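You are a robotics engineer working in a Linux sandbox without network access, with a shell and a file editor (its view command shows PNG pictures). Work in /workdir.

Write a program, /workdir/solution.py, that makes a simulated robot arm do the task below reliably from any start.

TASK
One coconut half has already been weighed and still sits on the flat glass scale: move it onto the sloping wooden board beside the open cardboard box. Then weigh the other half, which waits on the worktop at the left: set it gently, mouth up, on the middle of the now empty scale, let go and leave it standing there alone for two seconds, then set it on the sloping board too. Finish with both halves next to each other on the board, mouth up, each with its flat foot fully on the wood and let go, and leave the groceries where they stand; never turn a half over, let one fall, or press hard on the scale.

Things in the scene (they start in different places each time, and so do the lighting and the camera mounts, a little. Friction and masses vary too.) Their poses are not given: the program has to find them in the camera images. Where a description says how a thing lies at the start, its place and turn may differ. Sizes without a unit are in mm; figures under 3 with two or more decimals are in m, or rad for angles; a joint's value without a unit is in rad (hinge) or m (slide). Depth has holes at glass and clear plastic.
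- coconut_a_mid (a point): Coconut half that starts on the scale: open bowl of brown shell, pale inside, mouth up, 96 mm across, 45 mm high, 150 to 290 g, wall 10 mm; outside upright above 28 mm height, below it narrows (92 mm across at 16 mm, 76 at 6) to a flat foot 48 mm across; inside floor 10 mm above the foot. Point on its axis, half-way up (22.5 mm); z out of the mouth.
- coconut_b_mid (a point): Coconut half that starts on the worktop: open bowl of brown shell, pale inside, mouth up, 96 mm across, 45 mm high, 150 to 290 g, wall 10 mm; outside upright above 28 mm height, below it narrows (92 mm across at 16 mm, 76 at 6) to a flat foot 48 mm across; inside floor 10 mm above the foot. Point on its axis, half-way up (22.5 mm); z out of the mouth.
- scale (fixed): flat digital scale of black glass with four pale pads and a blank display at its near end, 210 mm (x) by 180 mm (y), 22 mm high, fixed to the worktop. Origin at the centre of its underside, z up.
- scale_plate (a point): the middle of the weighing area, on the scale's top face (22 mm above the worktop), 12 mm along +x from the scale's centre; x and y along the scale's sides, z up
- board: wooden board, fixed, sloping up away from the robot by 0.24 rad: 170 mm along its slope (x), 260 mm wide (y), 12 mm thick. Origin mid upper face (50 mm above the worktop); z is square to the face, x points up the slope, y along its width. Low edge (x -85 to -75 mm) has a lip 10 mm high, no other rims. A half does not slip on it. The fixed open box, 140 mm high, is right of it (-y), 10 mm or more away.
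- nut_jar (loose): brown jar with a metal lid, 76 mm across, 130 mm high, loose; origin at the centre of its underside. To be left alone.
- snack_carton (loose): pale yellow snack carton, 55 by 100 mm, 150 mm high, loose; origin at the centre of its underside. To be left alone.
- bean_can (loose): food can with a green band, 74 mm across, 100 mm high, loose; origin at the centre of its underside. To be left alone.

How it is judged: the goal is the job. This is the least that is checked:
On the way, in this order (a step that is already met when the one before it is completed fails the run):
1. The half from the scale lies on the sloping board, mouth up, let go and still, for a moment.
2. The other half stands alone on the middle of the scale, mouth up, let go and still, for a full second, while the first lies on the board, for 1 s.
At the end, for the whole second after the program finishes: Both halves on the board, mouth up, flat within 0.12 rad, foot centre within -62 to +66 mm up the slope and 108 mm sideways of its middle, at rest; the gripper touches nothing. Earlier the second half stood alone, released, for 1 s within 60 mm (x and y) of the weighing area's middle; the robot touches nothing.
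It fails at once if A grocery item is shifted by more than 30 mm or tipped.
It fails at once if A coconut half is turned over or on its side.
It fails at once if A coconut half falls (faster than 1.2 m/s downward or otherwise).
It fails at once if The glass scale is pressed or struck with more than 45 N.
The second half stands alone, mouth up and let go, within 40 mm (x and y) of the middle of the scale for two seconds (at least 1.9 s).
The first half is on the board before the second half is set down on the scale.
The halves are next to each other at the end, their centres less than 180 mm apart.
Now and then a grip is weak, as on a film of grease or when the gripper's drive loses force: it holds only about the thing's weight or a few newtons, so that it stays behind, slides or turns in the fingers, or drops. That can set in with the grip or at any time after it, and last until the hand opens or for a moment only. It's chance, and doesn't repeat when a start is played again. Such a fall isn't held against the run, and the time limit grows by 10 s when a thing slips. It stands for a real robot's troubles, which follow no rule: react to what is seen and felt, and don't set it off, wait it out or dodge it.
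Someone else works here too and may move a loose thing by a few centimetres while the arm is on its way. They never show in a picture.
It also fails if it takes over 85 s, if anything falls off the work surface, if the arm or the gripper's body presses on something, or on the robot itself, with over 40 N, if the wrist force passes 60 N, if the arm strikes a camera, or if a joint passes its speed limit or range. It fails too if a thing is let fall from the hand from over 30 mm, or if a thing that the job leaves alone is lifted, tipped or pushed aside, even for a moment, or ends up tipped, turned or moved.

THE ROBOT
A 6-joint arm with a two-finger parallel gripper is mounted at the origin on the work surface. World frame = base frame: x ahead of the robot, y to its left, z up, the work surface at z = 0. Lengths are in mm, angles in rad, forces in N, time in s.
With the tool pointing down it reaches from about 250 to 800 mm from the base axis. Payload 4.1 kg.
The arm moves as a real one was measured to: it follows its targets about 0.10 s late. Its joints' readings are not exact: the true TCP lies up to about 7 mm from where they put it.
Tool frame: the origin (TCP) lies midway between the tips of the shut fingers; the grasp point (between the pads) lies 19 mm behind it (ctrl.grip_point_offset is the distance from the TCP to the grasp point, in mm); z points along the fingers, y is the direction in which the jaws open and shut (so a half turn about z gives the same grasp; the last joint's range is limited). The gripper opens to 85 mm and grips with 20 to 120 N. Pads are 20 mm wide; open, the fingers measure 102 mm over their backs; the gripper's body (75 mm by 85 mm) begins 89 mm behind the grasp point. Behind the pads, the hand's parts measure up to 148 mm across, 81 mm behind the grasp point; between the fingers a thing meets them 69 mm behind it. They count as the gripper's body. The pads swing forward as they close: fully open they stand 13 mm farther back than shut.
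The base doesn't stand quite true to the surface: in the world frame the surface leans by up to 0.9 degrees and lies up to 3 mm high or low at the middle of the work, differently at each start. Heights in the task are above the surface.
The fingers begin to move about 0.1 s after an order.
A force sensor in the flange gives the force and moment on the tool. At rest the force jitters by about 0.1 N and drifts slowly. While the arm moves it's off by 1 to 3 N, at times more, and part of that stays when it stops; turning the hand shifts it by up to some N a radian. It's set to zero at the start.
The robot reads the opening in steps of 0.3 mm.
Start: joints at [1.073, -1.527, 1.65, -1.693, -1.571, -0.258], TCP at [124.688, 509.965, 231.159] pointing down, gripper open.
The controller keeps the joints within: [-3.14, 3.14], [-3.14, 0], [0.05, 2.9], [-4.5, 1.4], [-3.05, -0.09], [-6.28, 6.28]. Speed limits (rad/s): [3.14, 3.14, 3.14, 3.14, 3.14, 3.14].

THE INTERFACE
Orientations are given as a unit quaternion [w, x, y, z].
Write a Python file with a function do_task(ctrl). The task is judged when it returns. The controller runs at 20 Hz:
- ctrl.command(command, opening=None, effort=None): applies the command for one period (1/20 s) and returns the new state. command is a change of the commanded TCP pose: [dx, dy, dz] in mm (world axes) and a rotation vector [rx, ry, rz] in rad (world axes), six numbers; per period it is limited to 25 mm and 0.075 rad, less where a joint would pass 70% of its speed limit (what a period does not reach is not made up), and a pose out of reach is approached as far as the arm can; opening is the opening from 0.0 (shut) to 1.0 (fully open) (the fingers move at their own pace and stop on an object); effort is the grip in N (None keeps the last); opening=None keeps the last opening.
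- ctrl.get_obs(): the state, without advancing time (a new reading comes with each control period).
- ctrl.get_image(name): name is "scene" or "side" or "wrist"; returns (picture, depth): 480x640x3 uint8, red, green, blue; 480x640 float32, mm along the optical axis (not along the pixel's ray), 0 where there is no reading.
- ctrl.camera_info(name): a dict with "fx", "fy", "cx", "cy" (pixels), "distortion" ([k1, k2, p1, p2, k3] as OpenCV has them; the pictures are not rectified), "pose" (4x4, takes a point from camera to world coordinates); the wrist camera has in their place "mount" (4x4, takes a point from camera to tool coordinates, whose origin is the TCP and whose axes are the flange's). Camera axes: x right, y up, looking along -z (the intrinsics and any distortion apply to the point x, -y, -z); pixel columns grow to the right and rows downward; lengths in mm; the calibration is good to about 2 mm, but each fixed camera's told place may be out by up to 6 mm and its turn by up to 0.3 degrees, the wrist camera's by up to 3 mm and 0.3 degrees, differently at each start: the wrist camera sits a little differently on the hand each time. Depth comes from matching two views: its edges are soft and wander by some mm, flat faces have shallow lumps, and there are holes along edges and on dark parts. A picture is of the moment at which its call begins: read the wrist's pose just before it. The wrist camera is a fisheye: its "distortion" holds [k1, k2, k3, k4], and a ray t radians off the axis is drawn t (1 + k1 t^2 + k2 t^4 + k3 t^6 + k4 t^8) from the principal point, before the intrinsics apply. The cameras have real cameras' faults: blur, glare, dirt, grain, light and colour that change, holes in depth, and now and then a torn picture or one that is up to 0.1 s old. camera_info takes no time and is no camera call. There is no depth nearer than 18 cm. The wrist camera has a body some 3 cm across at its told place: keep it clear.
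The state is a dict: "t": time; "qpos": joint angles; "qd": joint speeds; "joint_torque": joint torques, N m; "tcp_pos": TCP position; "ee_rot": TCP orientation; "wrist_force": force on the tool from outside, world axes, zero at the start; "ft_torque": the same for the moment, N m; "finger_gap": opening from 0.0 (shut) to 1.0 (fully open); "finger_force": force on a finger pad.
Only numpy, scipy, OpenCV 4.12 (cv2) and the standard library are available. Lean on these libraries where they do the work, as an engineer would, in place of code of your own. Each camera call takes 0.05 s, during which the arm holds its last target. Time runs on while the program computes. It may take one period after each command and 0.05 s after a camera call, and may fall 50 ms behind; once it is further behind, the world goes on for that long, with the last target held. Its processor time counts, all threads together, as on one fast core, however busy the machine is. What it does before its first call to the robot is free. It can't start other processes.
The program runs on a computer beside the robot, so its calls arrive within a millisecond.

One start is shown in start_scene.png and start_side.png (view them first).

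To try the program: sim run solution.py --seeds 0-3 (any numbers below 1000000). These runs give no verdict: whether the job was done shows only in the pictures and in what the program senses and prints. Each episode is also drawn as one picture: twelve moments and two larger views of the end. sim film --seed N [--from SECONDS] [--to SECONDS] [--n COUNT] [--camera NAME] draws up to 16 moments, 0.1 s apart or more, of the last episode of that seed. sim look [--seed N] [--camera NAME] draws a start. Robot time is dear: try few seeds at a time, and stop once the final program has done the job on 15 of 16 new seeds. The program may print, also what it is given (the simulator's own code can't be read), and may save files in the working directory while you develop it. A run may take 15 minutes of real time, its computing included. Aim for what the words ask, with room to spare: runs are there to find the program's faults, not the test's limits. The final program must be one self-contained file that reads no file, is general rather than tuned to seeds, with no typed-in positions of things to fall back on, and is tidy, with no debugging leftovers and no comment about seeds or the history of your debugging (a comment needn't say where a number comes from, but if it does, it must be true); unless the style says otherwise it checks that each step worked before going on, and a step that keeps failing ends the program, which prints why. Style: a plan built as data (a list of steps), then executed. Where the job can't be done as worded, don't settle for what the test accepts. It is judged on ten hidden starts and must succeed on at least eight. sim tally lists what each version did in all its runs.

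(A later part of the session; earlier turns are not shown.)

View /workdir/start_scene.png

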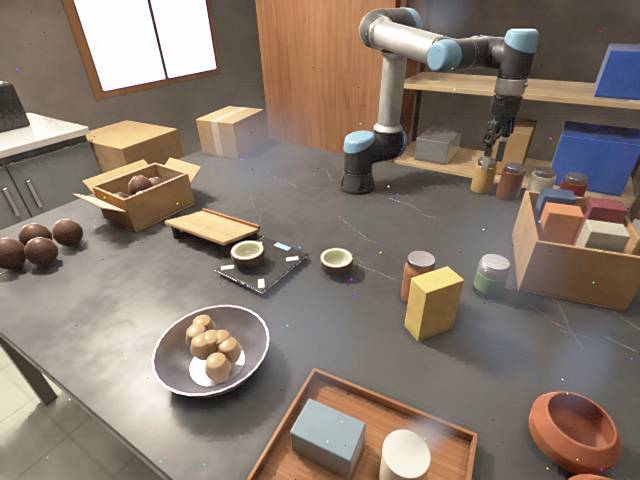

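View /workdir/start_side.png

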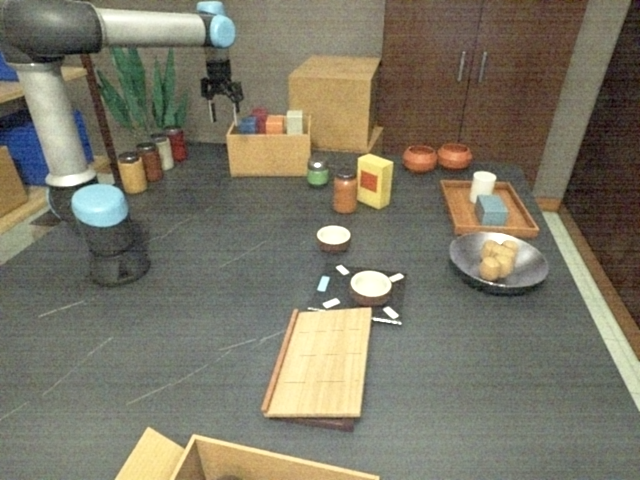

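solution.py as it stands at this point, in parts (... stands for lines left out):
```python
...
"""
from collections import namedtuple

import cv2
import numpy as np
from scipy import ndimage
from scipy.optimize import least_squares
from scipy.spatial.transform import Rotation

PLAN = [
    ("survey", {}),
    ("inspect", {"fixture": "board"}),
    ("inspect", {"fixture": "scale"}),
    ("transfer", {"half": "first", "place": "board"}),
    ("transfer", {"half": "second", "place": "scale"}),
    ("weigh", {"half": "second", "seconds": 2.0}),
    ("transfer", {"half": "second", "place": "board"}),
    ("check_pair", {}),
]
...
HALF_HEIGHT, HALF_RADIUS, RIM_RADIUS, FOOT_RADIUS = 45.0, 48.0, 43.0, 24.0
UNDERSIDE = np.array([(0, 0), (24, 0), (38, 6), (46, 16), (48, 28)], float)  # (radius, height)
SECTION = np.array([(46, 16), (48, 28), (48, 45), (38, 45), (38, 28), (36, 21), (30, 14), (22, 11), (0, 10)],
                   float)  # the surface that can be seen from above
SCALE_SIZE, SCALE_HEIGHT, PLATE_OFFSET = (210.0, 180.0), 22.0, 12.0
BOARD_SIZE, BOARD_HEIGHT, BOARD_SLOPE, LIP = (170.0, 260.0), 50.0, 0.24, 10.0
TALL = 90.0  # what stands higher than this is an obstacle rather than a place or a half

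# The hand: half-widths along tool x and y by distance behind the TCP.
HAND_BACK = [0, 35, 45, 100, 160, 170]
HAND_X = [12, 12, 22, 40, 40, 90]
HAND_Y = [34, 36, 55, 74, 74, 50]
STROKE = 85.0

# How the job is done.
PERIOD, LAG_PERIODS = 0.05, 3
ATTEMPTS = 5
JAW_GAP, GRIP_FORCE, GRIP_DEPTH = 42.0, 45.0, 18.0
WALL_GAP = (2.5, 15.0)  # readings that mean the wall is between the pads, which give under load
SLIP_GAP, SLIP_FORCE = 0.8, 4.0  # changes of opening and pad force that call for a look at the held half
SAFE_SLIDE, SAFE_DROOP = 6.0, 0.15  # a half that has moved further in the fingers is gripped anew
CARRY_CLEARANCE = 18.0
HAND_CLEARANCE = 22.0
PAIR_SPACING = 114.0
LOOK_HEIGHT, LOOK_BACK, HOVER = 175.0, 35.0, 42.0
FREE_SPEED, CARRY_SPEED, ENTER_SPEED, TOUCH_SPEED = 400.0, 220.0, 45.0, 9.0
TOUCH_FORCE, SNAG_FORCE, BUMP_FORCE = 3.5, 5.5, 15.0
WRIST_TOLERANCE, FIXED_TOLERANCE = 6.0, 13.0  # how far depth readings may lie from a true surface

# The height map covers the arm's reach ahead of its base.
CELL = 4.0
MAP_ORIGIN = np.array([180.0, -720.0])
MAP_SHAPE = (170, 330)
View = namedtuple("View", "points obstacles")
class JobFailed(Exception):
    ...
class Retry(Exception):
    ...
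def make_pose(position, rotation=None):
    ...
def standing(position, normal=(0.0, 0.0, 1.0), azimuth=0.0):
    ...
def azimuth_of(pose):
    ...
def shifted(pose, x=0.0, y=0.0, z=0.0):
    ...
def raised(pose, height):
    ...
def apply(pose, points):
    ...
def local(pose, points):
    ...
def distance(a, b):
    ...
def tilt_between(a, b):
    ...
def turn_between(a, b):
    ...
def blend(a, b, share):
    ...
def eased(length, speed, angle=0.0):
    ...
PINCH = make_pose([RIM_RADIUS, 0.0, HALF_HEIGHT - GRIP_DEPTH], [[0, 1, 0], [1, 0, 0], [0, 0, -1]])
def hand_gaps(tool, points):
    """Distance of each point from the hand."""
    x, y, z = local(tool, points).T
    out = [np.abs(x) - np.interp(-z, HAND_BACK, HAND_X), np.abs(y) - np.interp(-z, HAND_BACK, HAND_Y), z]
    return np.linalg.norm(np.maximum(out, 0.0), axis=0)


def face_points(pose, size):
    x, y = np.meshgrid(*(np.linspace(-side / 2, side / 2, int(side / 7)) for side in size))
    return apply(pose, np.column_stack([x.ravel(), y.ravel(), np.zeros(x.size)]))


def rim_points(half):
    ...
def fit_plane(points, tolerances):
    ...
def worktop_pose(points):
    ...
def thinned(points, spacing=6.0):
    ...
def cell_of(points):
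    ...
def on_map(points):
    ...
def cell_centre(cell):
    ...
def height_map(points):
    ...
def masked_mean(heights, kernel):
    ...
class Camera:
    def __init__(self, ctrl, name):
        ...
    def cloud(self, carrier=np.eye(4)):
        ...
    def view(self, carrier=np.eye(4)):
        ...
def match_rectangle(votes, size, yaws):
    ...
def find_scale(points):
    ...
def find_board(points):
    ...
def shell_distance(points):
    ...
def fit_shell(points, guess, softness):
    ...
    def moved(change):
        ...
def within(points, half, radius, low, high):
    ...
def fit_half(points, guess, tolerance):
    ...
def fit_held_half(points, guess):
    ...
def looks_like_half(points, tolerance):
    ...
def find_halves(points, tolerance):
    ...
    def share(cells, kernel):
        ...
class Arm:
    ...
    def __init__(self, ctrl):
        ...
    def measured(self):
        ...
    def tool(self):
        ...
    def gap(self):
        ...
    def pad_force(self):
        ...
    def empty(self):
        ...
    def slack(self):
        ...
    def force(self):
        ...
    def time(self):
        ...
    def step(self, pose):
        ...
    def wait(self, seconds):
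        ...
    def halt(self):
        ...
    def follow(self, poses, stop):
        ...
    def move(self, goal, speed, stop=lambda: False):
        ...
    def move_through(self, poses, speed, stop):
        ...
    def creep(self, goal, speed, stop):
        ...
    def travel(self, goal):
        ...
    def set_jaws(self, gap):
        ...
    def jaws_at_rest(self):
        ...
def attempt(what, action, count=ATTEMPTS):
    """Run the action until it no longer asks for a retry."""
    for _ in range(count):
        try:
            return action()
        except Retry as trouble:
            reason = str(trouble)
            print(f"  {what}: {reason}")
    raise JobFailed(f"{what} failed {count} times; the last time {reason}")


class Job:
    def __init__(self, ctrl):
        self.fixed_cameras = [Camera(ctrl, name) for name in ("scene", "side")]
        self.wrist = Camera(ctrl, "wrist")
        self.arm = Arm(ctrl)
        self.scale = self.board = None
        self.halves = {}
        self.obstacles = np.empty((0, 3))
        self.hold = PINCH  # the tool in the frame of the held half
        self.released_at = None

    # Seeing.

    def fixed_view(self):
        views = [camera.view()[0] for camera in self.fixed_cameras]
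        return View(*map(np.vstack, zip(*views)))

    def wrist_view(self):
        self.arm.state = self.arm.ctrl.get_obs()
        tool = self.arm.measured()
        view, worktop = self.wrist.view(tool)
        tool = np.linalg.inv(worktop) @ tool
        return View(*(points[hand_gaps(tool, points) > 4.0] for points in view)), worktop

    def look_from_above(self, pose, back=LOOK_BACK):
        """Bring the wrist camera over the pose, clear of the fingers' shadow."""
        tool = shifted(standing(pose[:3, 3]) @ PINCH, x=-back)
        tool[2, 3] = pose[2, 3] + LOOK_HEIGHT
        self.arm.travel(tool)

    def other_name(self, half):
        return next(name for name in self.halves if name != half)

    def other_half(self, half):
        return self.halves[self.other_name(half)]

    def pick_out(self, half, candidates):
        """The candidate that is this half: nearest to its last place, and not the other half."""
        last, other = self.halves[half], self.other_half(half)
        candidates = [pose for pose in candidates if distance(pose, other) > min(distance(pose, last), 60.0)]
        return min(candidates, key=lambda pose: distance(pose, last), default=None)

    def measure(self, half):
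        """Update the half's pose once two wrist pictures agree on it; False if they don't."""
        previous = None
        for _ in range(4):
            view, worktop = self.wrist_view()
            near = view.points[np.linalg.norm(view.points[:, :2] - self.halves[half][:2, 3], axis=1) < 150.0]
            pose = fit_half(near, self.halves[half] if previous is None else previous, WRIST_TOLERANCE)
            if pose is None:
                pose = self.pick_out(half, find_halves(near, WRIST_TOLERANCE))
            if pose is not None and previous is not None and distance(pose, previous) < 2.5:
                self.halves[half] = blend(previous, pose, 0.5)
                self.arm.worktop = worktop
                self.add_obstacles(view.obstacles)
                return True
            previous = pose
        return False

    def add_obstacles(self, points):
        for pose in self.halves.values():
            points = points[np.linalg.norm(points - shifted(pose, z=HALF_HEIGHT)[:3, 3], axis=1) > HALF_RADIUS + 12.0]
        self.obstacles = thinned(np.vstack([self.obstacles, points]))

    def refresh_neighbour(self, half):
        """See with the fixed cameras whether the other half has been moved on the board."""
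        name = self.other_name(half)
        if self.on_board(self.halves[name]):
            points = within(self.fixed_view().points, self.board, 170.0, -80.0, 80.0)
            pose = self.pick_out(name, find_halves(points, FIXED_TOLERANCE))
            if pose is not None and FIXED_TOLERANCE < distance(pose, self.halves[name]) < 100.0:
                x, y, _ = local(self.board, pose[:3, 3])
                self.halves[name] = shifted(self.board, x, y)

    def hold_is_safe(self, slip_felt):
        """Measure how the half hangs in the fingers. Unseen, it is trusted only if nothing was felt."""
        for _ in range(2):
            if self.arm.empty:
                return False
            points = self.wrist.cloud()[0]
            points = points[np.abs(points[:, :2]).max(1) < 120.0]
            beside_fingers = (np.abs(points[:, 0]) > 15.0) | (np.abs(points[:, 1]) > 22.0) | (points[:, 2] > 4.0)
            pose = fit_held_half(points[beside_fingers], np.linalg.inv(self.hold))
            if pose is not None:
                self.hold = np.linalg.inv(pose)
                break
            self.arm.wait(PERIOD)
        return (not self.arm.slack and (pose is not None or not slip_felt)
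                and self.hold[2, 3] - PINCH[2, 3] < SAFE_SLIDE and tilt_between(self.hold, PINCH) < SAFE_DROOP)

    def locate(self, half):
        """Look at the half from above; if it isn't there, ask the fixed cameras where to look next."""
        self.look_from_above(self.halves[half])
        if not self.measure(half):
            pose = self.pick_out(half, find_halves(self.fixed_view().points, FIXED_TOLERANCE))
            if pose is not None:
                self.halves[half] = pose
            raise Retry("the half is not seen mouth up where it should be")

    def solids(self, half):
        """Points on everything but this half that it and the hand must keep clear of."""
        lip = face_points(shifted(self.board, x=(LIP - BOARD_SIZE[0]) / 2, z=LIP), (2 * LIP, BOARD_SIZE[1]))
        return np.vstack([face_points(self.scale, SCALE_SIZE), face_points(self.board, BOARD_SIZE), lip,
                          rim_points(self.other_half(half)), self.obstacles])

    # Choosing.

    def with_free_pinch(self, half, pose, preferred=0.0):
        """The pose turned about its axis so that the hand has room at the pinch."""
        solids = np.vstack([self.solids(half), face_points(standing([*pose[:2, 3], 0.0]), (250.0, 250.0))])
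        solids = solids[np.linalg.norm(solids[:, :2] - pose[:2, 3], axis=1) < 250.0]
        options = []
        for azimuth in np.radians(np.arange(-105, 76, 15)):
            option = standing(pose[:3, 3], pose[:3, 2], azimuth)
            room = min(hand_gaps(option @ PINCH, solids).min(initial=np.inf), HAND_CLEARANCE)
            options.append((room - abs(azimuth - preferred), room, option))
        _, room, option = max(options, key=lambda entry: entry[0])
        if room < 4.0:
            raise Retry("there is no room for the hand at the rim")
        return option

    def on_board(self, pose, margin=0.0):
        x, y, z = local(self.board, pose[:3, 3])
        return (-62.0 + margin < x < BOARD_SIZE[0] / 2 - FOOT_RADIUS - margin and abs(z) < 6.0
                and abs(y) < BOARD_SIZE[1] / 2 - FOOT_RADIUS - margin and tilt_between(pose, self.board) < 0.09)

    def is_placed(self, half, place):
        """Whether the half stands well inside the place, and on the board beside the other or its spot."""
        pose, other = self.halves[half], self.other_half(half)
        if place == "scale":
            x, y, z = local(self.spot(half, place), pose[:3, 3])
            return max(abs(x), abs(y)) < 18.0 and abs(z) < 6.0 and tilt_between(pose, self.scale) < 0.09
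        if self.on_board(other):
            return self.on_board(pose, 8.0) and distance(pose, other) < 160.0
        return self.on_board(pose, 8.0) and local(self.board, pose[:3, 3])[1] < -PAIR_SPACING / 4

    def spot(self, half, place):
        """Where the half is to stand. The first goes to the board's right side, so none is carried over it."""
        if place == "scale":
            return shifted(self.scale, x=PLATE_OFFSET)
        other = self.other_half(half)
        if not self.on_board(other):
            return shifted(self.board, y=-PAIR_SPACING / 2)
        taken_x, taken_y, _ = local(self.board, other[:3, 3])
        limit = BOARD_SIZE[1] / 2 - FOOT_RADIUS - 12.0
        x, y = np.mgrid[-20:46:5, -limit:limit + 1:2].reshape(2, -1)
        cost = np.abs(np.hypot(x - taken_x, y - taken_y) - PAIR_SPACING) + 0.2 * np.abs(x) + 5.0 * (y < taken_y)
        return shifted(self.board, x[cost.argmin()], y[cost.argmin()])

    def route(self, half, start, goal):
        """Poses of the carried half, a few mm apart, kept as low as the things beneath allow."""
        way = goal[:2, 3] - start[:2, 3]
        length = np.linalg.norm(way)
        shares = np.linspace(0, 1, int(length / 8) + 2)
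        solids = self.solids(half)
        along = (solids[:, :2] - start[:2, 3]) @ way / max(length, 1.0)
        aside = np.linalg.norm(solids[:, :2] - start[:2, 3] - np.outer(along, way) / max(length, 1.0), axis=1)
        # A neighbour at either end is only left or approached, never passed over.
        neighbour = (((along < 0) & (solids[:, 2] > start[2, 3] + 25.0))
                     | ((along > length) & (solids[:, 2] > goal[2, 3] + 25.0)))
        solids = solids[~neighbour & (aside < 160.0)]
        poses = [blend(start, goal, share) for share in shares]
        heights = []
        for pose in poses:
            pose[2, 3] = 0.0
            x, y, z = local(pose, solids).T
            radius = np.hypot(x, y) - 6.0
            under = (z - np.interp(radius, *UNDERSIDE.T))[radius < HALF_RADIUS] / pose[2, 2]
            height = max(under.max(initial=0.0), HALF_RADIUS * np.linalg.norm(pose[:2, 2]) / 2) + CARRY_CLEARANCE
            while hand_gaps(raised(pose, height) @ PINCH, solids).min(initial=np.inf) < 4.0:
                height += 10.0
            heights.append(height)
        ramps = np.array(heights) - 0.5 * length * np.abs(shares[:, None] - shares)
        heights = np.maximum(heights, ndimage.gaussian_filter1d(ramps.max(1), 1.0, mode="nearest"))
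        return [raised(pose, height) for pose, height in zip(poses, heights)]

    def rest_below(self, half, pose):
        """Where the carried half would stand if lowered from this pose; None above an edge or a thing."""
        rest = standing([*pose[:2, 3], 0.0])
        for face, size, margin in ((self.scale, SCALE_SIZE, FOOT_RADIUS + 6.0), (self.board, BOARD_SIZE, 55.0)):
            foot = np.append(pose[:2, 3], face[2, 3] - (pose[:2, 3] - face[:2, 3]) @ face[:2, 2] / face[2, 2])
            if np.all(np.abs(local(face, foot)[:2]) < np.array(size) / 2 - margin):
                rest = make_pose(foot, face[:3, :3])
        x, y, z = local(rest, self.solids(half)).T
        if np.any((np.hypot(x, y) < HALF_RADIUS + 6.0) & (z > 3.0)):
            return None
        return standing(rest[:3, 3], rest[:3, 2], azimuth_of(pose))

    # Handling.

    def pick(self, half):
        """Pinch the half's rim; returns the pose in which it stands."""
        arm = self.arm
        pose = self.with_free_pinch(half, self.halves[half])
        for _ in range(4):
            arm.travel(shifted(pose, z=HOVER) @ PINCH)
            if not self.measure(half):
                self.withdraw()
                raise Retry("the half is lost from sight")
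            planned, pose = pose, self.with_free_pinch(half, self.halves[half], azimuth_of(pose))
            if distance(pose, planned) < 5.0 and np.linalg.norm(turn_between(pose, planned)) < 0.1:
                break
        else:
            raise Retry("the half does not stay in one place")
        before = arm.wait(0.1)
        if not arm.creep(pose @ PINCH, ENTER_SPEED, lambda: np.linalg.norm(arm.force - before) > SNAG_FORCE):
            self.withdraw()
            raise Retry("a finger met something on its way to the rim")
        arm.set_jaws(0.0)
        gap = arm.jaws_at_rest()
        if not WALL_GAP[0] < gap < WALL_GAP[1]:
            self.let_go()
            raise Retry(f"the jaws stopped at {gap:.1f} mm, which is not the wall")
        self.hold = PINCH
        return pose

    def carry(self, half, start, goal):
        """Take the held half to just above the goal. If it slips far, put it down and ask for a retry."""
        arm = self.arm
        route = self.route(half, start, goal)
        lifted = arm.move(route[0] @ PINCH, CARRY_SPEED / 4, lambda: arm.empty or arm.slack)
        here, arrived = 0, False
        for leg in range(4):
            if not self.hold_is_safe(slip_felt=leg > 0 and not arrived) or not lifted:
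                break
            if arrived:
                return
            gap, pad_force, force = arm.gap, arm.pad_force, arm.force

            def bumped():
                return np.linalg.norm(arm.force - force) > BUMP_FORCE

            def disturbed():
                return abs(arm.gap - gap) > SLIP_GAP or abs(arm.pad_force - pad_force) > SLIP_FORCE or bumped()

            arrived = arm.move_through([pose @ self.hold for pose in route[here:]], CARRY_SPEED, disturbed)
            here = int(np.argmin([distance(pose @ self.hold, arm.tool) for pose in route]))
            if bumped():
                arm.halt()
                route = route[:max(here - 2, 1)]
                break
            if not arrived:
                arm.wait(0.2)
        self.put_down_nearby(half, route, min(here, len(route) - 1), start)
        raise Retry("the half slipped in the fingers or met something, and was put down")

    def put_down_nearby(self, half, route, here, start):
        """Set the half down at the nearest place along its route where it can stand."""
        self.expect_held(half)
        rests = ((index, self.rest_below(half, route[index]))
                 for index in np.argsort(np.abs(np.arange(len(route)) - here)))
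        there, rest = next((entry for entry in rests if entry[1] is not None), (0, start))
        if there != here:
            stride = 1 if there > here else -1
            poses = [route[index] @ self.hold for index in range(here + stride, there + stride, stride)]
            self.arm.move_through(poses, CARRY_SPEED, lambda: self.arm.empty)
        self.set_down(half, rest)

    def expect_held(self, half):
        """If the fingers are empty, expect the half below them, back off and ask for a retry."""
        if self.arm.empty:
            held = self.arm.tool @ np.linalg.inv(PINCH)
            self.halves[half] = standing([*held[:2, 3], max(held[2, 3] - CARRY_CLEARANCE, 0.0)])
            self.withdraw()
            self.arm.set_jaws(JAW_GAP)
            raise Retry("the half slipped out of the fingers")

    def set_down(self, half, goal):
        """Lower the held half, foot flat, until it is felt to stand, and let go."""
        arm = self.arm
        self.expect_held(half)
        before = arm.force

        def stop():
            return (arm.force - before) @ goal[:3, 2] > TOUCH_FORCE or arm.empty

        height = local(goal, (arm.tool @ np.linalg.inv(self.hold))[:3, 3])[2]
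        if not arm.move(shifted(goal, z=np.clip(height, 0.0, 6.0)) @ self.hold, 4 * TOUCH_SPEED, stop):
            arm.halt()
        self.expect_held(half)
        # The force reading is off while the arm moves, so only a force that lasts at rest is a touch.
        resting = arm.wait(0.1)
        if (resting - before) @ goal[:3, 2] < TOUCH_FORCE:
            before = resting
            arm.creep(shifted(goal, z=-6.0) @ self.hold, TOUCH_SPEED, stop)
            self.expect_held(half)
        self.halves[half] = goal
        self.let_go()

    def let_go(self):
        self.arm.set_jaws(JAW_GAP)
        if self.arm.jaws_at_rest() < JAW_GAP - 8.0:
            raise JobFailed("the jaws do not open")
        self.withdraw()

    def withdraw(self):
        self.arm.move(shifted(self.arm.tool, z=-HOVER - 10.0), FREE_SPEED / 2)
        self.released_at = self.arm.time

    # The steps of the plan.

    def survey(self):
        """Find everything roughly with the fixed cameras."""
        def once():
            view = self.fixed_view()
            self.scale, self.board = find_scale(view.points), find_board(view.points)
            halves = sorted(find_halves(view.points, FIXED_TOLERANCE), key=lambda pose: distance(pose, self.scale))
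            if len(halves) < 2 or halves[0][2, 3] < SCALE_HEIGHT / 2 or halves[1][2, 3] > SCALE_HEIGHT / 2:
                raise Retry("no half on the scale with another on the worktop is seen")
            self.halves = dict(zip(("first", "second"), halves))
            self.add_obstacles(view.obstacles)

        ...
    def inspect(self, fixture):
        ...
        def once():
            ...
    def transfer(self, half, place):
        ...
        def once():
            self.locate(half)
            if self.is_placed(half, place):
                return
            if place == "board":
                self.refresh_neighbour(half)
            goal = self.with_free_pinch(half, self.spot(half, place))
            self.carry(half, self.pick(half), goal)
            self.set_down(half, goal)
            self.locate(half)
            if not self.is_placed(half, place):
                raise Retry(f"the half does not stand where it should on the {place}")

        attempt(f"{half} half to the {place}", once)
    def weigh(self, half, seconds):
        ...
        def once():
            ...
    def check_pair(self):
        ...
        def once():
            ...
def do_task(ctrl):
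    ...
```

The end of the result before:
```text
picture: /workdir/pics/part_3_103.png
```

```bash
cd /workdir; cat > inj4.py <<'E'
def track(job,half,n,label):
    out=[]
    for i in range(n):
        v,w=job.wrist_view(); 
        tool=np.linalg.inv(w)@job.arm.measured()
        P=local(tool,v.points); P=P[(np.abs(P[:,0])>15)|(np.abs(P[:,1])>34)|(P[:,2]>4)]
        r=fit_held_half(P,ST['g'])
        if r is not None: ST['g']=r; q=local(job.board,(tool@r)[:3,3]); out.append(f'{q[0]:.1f}')
        else: out.append('?')
        job.arm.wait(.05)
    print('    ',label,*out)
ST={}
def let_go(self):
    ST['g']=np.linalg.inv(self.hold)
    track(self,'first',2,'held')
    for g in (15,22,30,42):
        self.arm.set_jaws(g); self.arm.wait(.1); track(self,'first',6,f'gap {g} ')
        print('       padF',self.arm.pad_force)
    self.withdraw()
Job.let_go=let_go
_a=Job.add_obstacles
OB=[]
def ao(self,p): _a(self,p); OB.append(p)
Job.add_obstacles=ao
def exp(c):
    job=Job(c); job.survey(); job.inspect('board')
    if MODE=='slide':
        job.transfer('first','board')
        for i in range(4): job.arm.wait(.5); job.measure('first'); print(local(job.board,job.halves['first'][:3,3]))
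        v,_=job.wrist_view(); q=local(job.board,v.points); q=q[(q[:,1]>20)&(q[:,1]<110)&(q[:,2]>-15)]
        print([(a,round(np.median(q[(q[:,0]>a)&(q[:,0]<a+3),2]),1)) for a in range(-90,-60,3) if ((q[:,0]>a)&(q[:,0]<a+3)).sum()>5])
    else:
        job.locate('second'); pickle.dump((OB,job.halves,job.wrist_view()[0].points),open('logs/ob.pkl','wb'))
global _real_do_task
_real_do_task=exp
E
(echo "MODE='slide'"; cat inj4.py) > i5.py; python3 mkdev.py 0 i5.py; cp dev.py dev_a.py; (echo "MODE='ob'"; cat inj4.py) > i5.py; python3 mkdev.py 0 i5.py
sim run dev.py --seeds 105 | grep -v hold; for s in 100 103 107; do sim run dev_a.py --seeds $s | grep -v -e hold -e measure -e letgo; done
cat > ob.py <<'E'
import pickle,geo,cv2,numpy as np,solution as S
OB,H,P=pickle.load(open('logs/ob.pkl','rb')); c=H['second'][:3,3]; im=np.full((800,800,3),255,np.uint8)
px=lambda Q:np.c_[400+(Q[:,0]-c[0])*2.5,500-(Q[:,1]-c[1])*2.5].astype(int)
for Q,col in zip(OB,[(0,0,255),(255,0,0)]):
    for p in px(Q): cv2.circle(im,tuple(map(int,p)),2,col,-1)
    d=np.linalg.norm(Q[:,:2]-c[:2],axis=1); print((Q[d<55]-c).round())
cv2.polylines(im,[px(S.rim_points(H['second'])).astype(np.int32)],True,(0,150,0),2); cv2.imwrite('pics/ob.png',im)
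E
python3 ob.py
```

View /workdir/pics/ob.png

```text
seed 105: ran (10.07 s, 0.42 s of it while the program computed)
  peaks (forces smoothed over 0.04 s; joint_speed as a share of its limit): {'wrist_N': 1.07, 'joint_speed': 0.47}; upsets: ['coconut_b was moved 29 mm at 7.8 s']
  printed:
         8.5+0.2 measure second [588.3  363.77   0.36] [0. 0.]
    logs/l_1799214952_17010.pkl
seed 105 drawn, picture: /workdir/pics/film_53_105.png
1 run
seed 100: ran (25.86 s, 0.31 s of it while the program computed)
  peaks (forces smoothed over 0.04 s; joint_speed as a share of its limit): {'wrist_N': 10.49, 'joint_speed': 0.44}
  printed:
         8.2+2.8 pick gap 8.2 az 0.00 maxF [ 5.66  3.85 11.57]
         10.9+4.8 carry gap 8.2 az -0.00 maxF [4.28 3.47 9.15]
         held -0.5 -0.2
         gap 15  0.0 -0.9 -1.2 -0.9 -0.9 -1.0
           padF 0.14026771998032928
         gap 22  -1.1 -1.2 -1.0 -1.1 -0.9 -1.0
           padF 0.0
         gap 30  -1.4 -1.4 -1.2 -1.3 -1.2 -1.2
           padF 0.0
         gap 42  -1.4 -1.3 -1.5 -1.2 -1.3 -1.3
           padF 0.0
         15.7+5.4 set_down gap 42.0 az -0.00 maxF [1.52 2.74 6.53]
    [ -0.94 -56.73   0.46]
    [ -1.31 -56.76   0.38]
    [ -1.25 -56.4    0.39]
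    [ -1.09 -56.88   0.46]
    [(-84, np.float64(9.7)), (-81, np.float64(9.7)), (-78, np.float64(9.9)), (-75, np.float64(6.5)), (-72, np.float64(0.6)), (-69, np.float64(-0.1)), (-66, np.float64(0.4)), (-63, np.float64(-0.1))]
    logs/l_1799214984_17875.pkl
seed 100 drawn, picture: /workdir/pics/film_54_100.png
1 run
seed 103: ran (25.12 s, 0.32 s of it while the program computed)
  peaks (forces smoothed over 0.04 s; joint_speed as a share of its limit): {'wrist_N': 11.16, 'joint_speed': 0.46}; upsets: ['coconut_b was moved 18 mm at 8.2 s']
  printed:
         7.8+2.8 pick gap 9.0 az -0.00 maxF [ 5.99  0.9  11.61]
         10.5+4.4 carry gap 8.7 az 0.01 maxF [5.18 1.93 9.35]
         held -0.1 -0.3
         gap 15  0.3 -0.3 -0.6 -0.7 -0.5 -0.4
           padF 0.1599198061740026
         gap 22  -0.5 -0.7 -0.4 -0.6 -0.6 -0.4
           padF 0.0
         gap 30  -0.6 -0.7 -0.7 -0.6 -0.6 -0.7
           padF 0.0
         gap 42  -0.8 -0.8 -1.0 -1.0 -1.0 -0.9
           padF 0.0
         14.9+5.5 set_down gap 42.0 az 0.01 maxF [2.37 2.27 6.09]
    [ -0.69 -57.3    0.4 ]
    [ -0.88 -57.38   0.39]
    [ -0.87 -57.25   0.32]
    [ -0.92 -57.06   0.33]
    [(-84, np.float64(9.7)), (-81, np.float64(10.1)), (-78, np.float64(7.7)), (-75, np.float64(0.8)), (-72, np.float64(-0.0)), (-69, np.float64(-0.2)), (-66, np.float64(-0.5)), (-63, np.float64(-0.3))]
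    logs/l_1799215017_20814.pkl
seed 103 drawn, picture: /workdir/pics/film_55_103.png
1 run
seed 107: ran (32.22 s, 0.32 s of it while the program computed)
  peaks (forces smoothed over 0.04 s; joint_speed as a share of its limit): {'wrist_N': 9.39, 'joint_speed': 0.44}
  printed:
         7.1+2.8 pick gap 9.3 az 0.00 maxF [3.37 2.18 9.14]
         held 73.4 73.5
         gap 15  73.3 73.5 73.6 73.7 73.6 73.6
           padF 0.0
         gap 22  73.3 73.3 73.4 73.5 73.3 73.2
           padF 0.0
         gap 30  73.2 73.0 73.0 73.2 73.2 73.3
           padF 0.0
         gap 42  73.2 73.2 73.2 73.1 73.1 73.3
           padF 0.0
         10.0+5.0 set_down gap 42.0 az 0.00 maxF [3.21 1.96 6.  ]
         9.8+5.1 carry gap 42.0 az 0.00 maxF [3.21 1.96 6.29]
      first half to the board: the half slipped in the fingers or met something, and was put down
         15.9+2.7 pick gap 7.0 az 0.00 maxF [ 2.05  2.05 11.23]
         18.7+3.5 carry gap 7.0 az -0.01 maxF [2.23 2.15 8.78]
         held -0.3 -0.5
         gap 15  0.1 -1.4 -2.0 -1.9 -1.9 -2.0
           padF 0.16869856277480721
         gap 22  -2.2 -3.3 -5.2 -5.3 -5.1 -4.9
           padF 0.1759995915926993
         gap 30  -5.3 -6.8 -8.6 -9.0 -9.1 -9.0
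           padF 0.18602883210405707
         gap 42  -9.0 -10.4 -12.5 -14.6 -14.4 -14.5
           padF 0.20582718774676323
         22.1+5.3 set_down gap 42.0 az -0.01 maxF [2.24 2.71 9.1 ]
    [-15.83 -56.44   0.36]
    [-15.67 -56.59   0.34]
    [-15.67 -56.68   0.38]
    [-15.65 -56.68   0.41]
    [(-81, np.float64(9.5)), (-78, np.float64(9.9)), (-75, np.float64(8.7)), (-72, np.float64(2.2)), (-69, np.float64(-0.1)), (-66, np.float64(-0.1)), (-63, np.float64(0.0))]
    logs/l_1799215081_23745.pkl
seed 107 drawn, picture: /workdir/pics/film_56_107.png
1 run
[[ 42.  33. 150.]
 [ 35.  34.  94.]
 [ 41.  26.  98.]
 [ 41.  24. 106.]
 [ 37.  25. 112.]
 [ 37.  24. 119.]
 [ 39.  26. 135.]
 [ 39.  23. 140.]
 [ 38.  28.  90.]
 [ 38.  31.  99.]
 [ 40.  32. 119.]
 [ 37.  27. 125.]
 [ 39.  30. 127.]
 [ 42.  32. 143.]
 [ 39.  27. 148.]
 [ 38.  29. 150.]
 [ 41.  34.  91.]
 [ 38.  39. 149.]
 [ 43.  20. 129.]
 [ 44.  26. 102.]
 [ 44.  26. 112.]
 [ 46.  25. 120.]
 [ 43.  23. 120.]
 [ 42.  24. 133.]
 [ 45.  24. 146.]
 [ 44.  27. 105.]
 [ 44.  26. 108.]
 [ 46.  28. 115.]
 [ 43.  29. 127.]
 [ 42.  27. 135.]
 [ 42.  27. 142.]
 [ 44.  28. 148.]
 [ 48.  25. 143.]]
[[ 38.  37.  95.]
 [ 39.  37.  99.]
 [ 38.  38. 104.]
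 [ 38.  38. 111.]
 [ 38.  38. 115.]
 [ 38.  38. 125.]
 [ 38.  37. 127.]
 [ 38.  38. 136.]
 [ 38.  37. 138.]
 [ 38.  38. 149.]
 [ 38.  38.  98.]
 [ 38.  40. 125.]]
```

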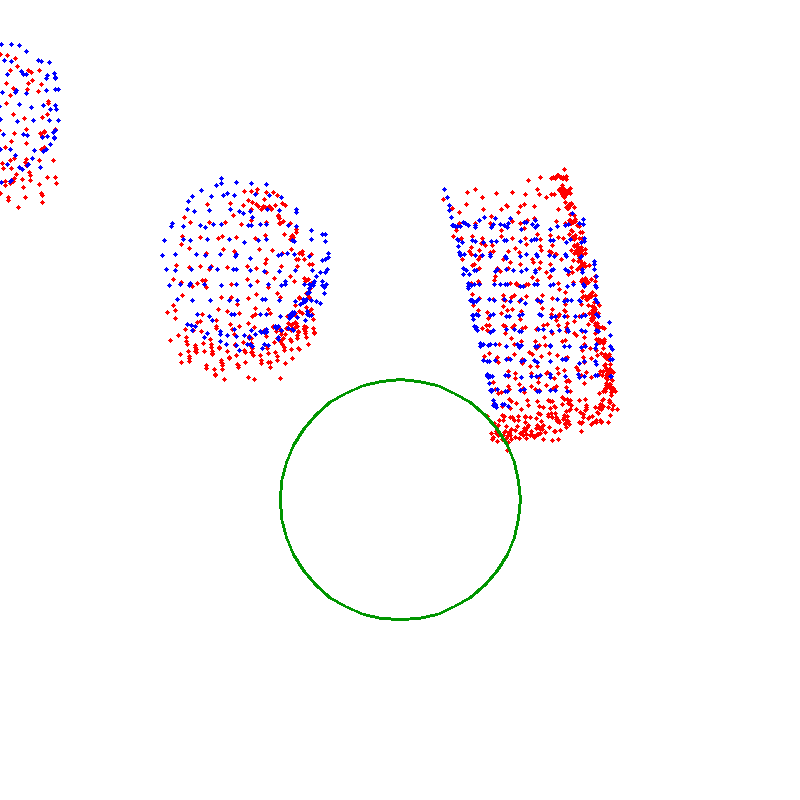

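```bash
cd /workdir; python3 - <<'E'
s=open('solution.py').read()
def rep(a,b,n=1):
    global s
    assert s.count(a)==n,(a,s.count(a))
    s=s.replace(a,b)
def between(a,b,new):
    global s
    i=s.index(a); j=s.index(b,i); s=s[:i]+new+s[j:]
between("# The hand: half-widths","STROKE =",'''# The hand as boxes in the tool frame, each (low corner, high corner).
HAND = np.array([
    [(-12, -36, -40), (12, 36, 0)],  # pads
    [(-21, -55, -60), (21, 55, -35)],  # lower links
    [(-21, -74, -125), (21, 74, -60)],  # upper links
    [(-39, -44, -300), (39, 44, -88)],  # body
    [(0, -40, -210), (90, 5, -165)],  # camera
], float)
''')
between("    x, y, z = local(tool, points).T\n    out =","def face_points",'''    points = local(tool, points)
    return np.min([np.linalg.norm(points - np.clip(points, low, high), axis=1) for low, high in HAND], axis=0)


''')
rep("from scipy.spatial.transform","from scipy.spatial import cKDTree\nfrom scipy.spatial.transform")
rep("WALL_GAP = (","RELEASE_GAPS = (15.0, 22.0)  # opened in stages, the fingers steady a half that starts to slide\nWALL_GAP = (")
rep("        self.obstacles = np.empty((0, 3))\n","        self.obstacles = np.empty((0, 3))  # seen by the wrist camera\n        self.rough_obstacles = np.empty((0, 3))  # seen only by the fixed cameras\n")
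rep('''        self.obstacles = thinned(np.vstack([self.obstacles, points]))
''','''        if len(points):
            self.obstacles = thinned(np.vstack([self.obstacles, points]))
            apart = cKDTree(points[:, :2]).query(self.rough_obstacles[:, :2])[0]
            self.rough_obstacles = self.rough_obstacles[apart > FIXED_TOLERANCE + 5.0]
''')
rep('''    def add_obstacles(self, points):
''','''    def add_obstacles(self, points):
        """Keep tall points from the wrist camera; they replace the fixed cameras' view of the same things."""
''')
rep("            self.add_obstacles(view.obstacles)\n\n        self.arm.set_jaws","            self.rough_obstacles = view.obstacles\n\n        self.arm.set_jaws")
rep("rim_points(self.other_half(half)), self.obstacles])","rim_points(self.other_half(half)), self.obstacles, self.rough_obstacles])")
between("    def refresh_neighbour","    def hold_is_safe",'''    def refresh_neighbour(self, half):
        """Look at the other half again if the fixed cameras show that it has moved on the board."""
        name = self.other_name(half)
        if self.over_board(self.halves[name]):
            points = within(self.fixed_view().points, self.board, 190.0, -80.0, 80.0)
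            pose = self.pick_out(name, find_halves(points, FIXED_TOLERANCE))
            if pose is not None and FIXED_TOLERANCE < distance(pose, self.halves[name]) < 100.0:
                self.locate(name)

''')
rep('''            self.locate(half)
            if self.is_placed(half, place):
                return
            if place == "board":
                self.refresh_neighbour(half)
''','''            if place == "board":
                self.refresh_neighbour(half)
            self.locate(half)
            if self.is_placed(half, place):
                return
''')
between("    def on_board(self","    def route",'''    def over_board(self, pose):
        """Whether a half takes up room on the board, however it lies."""
        x, y, z = local(self.board, pose[:3, 3])
        return abs(x) < BOARD_SIZE[0] / 2 and abs(y) < BOARD_SIZE[1] / 2 and z > -15.0

    def is_placed(self, half, place):
        """Whether the half stands flat well inside the place, and on the board beside the other or its spot."""
        pose, other = self.halves[half], self.other_half(half)
        face = self.board if place == "board" else self.spot(half, place)
        x, y, z = local(face, pose[:3, 3])
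        if abs(z) > 6.0 or tilt_between(pose, face) > 0.09:
            return False
        if place == "scale":
            return max(abs(x), abs(y)) < 18.0
        paired = distance(pose, other) < 160.0 if self.over_board(other) else y < -PAIR_SPACING / 4
        return paired and abs(x) < FOOT_LIMITS[0] and abs(y) < FOOT_LIMITS[1]

    def spot(self, half, place):
        """Where the half is to stand. The first goes to the board's right side, so none is carried over it."""
        if place == "scale":
            return shifted(self.scale, x=PLATE_OFFSET)
        other = self.other_half(half)
        if not self.over_board(other):
            return shifted(self.board, y=-PAIR_SPACING / 2)
        taken_x, taken_y, _ = local(self.board, other[:3, 3])
        limit = FOOT_LIMITS[1] - 6.0
        x, y = np.mgrid[-20:46:5, -limit:limit + 1:2].reshape(2, -1)
        crowding = np.maximum(2 * HALF_RADIUS + 8.0 - np.hypot(x - taken_x, y - taken_y), 0.0)
        cost = np.abs(np.abs(y - taken_y) - PAIR_SPACING) + 0.2 * np.abs(x) + 5.0 * (y < taken_y) + 10.0 * crowding
        return shifted(self.board, x[cost.argmin()], y[cost.argmin()])

''')
rep("PAIR_SPACING = 114.0\n","PAIR_SPACING = 114.0\nFOOT_LIMITS = np.array(BOARD_SIZE) / 2 - FOOT_RADIUS - 6.0  # a foot centred within these is fully on the wood\n")
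rep("np.arange(-105, 76, 15)):\n","np.arange(-150, 76, 15)):\n            if abs(azimuth - preferred) > 0.9 * np.pi:\n                continue  # the short way there would wind up the last joint\n")
rep('''((along < 0) & (solids[:, 2] > start[2, 3] + 25.0))''','''((along < 10.0) & (solids[:, 2] > start[2, 3] + 25.0))''')
rep("((along > length) &","((along > length - 10.0) &")
rep('''        solids = solids[~neighbour & (aside < 160.0)]
''','''        beneath, solids = solids[~neighbour & (aside < 80.0)], solids[aside < 160.0]
''')
rep("            x, y, z = local(pose, solids).T\n","            x, y, z = local(pose, beneath).T\n")
between("    def let_go","    # The steps of the plan",'''    def let_go(self):
        for gap in RELEASE_GAPS:
            self.arm.set_jaws(gap)
            self.arm.wait(0.45)
        if self.arm.gap < RELEASE_GAPS[-1] - 4.0:
            raise JobFailed("the jaws do not open")
        self.withdraw()

    def withdraw(self):
        """Back away along the fingers, and open them for the next pinch."""
        self.arm.move(shifted(self.arm.tool, z=-HOVER - 10.0), FREE_SPEED / 2)
        self.arm.set_jaws(JAW_GAP)
        self.released_at = self.arm.time

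''')
rep("            self.withdraw()\n            self.arm.set_jaws(JAW_GAP)\n","            self.withdraw()\n")
open('solution.py','w').write(s)
E
grep -n "on_board" solution.py; awk 'length>120{print FILENAME": "FNR}' solution.py
python3 mkdev.py 0 inj3.py; for s in 100 103 105 107; do sim run dev.py --seeds $s > out_$s.txt & done; wait; cat out_*.txt | grep -v -e set_down -e measure -e letgo -e " hold "; rm out_*
```

```text
seed 100: stopped at 8.80 s: the program stopped with an error, or used up its computing time (8.8 s, 0.35 s of it while the program computed)
  peaks (forces smoothed over 0.04 s; joint_speed as a share of its limit): {'wrist_N': 1.4, 'joint_speed': 0.44}
  printed:
    Traceback (most recent call last):
      File "/workdir/dev.py", line 971, in do_task
        try: _real_do_task(W())
             ~~~~~~~~~~~~~^^^^^
      File "/workdir/dev.py", line 910, in do_task
        getattr(job, step)(**arguments)
        ~~~~~~~~~~~~~~~~~~^^^^^^^^^^^^^
      File "/workdir/dev.py", line 877, in transfer
        attempt(f"{half} half to the {place}", once)
        ~~~~~~~^^^^^^^^^^^^^^^^^^^^^^^^^^^^^^^^^^^^^
      File "/workdir/dev.py", line 516, in attempt
        return action()
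      File "/workdir/dev.py", line 870, in once
        goal = self.with_free_pinch(half, self.spot(half, place))
      File "/workdir/dev.py", line 956, in wfp
        r=_w(self,half,pose,preferred); g=hand_gaps(r@PINCH,self.obstacles).min()
                                          ~~~~~~~~~~~~~~~~~~~~~~~~~~~~~~~~~~~~~^^
    ValueError: zero-size array to reduction operation minimum which has no identity
      0.1 s: survey
      0.4 s: inspect board
      5.6 s: inspect scale
      7.8 s: transfer first board
    logs/l_1799215165_28264.pkl
seed 100 drawn, picture: /workdir/pics/film_58_100.png
1 run
seed 103: stopped at 8.62 s: the program stopped with an error, or used up its computing time (8.62 s, 0.38 s of it while the program computed)
  peaks (forces smoothed over 0.04 s; joint_speed as a share of its limit): {'wrist_N': 1.45, 'joint_speed': 0.45}
  printed:
    Traceback (most recent call last):
      File "/workdir/dev.py", line 971, in do_task
        try: _real_do_task(W())
             ~~~~~~~~~~~~~^^^^^
      File "/workdir/dev.py", line 910, in do_task
        getattr(job, step)(**arguments)
        ~~~~~~~~~~~~~~~~~~^^^^^^^^^^^^^
      File "/workdir/dev.py", line 877, in transfer
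        attempt(f"{half} half to the {place}", once)
        ~~~~~~~^^^^^^^^^^^^^^^^^^^^^^^^^^^^^^^^^^^^^
      File "/workdir/dev.py", line 516, in attempt
        return action()
      File "/workdir/dev.py", line 870, in once
        goal = self.with_free_pinch(half, self.spot(half, place))
      File "/workdir/dev.py", line 956, in wfp
        r=_w(self,half,pose,preferred); g=hand_gaps(r@PINCH,self.obstacles).min()
                                          ~~~~~~~~~~~~~~~~~~~~~~~~~~~~~~~~~~~~~^^
    ValueError: zero-size array to reduction operation minimum which has no identity
      0.1 s: survey
      0.5 s: inspect board
      5.6 s: inspect scale
      7.6 s: transfer first board
    logs/l_1799215165_28272.pkl
seed 103 drawn, picture: /workdir/pics/film_59_103.png
1 run
seed 105: stopped at 8.37 s: the program stopped with an error, or used up its computing time (8.37 s, 0.38 s of it while the program computed)
  peaks (forces smoothed over 0.04 s; joint_speed as a share of its limit): {'wrist_N': 1.4, 'joint_speed': 0.46}
  printed:
    Traceback (most recent call last):
      File "/workdir/dev.py", line 971, in do_task
        try: _real_do_task(W())
             ~~~~~~~~~~~~~^^^^^
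      File "/workdir/dev.py", line 910, in do_task
        getattr(job, step)(**arguments)
        ~~~~~~~~~~~~~~~~~~^^^^^^^^^^^^^
      File "/workdir/dev.py", line 877, in transfer
        attempt(f"{half} half to the {place}", once)
        ~~~~~~~^^^^^^^^^^^^^^^^^^^^^^^^^^^^^^^^^^^^^
      File "/workdir/dev.py", line 516, in attempt
        return action()
      File "/workdir/dev.py", line 870, in once
        goal = self.with_free_pinch(half, self.spot(half, place))
      File "/workdir/dev.py", line 956, in wfp
        r=_w(self,half,pose,preferred); g=hand_gaps(r@PINCH,self.obstacles).min()
                                          ~~~~~~~~~~~~~~~~~~~~~~~~~~~~~~~~~~~~~^^
    ValueError: zero-size array to reduction operation minimum which has no identity
      0.1 s: survey
      0.5 s: inspect board
      5.3 s: inspect scale
      7.3 s: transfer first board
    logs/l_1799215165_28268.pkl
seed 105 drawn, picture: /workdir/pics/film_60_105.png
1 run
seed 107: stopped at 7.82 s: the program stopped with an error, or used up its computing time (7.82 s, 0.37 s of it while the program computed)
  peaks (forces smoothed over 0.04 s; joint_speed as a share of its limit): {'wrist_N': 1.25, 'joint_speed': 0.44}
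  printed:
    Traceback (most recent call last):
      File "/workdir/dev.py", line 971, in do_task
        try: _real_do_task(W())
             ~~~~~~~~~~~~~^^^^^
      File "/workdir/dev.py", line 910, in do_task
        getattr(job, step)(**arguments)
        ~~~~~~~~~~~~~~~~~~^^^^^^^^^^^^^
      File "/workdir/dev.py", line 877, in transfer
        attempt(f"{half} half to the {place}", once)
        ~~~~~~~^^^^^^^^^^^^^^^^^^^^^^^^^^^^^^^^^^^^^
      File "/workdir/dev.py", line 516, in attempt
        return action()
      File "/workdir/dev.py", line 870, in once
        goal = self.with_free_pinch(half, self.spot(half, place))
      File "/workdir/dev.py", line 956, in wfp
        r=_w(self,half,pose,preferred); g=hand_gaps(r@PINCH,self.obstacles).min()
                                          ~~~~~~~~~~~~~~~~~~~~~~~~~~~~~~~~~~~~~^^
    ValueError: zero-size array to reduction operation minimum which has no identity
      0.1 s: survey
      0.5 s: inspect board
      5.4 s: inspect scale
      7.0 s: transfer first board
    logs/l_1799215164_28266.pkl
seed 107 drawn, picture: /workdir/pics/film_57_107.png
1 run
```

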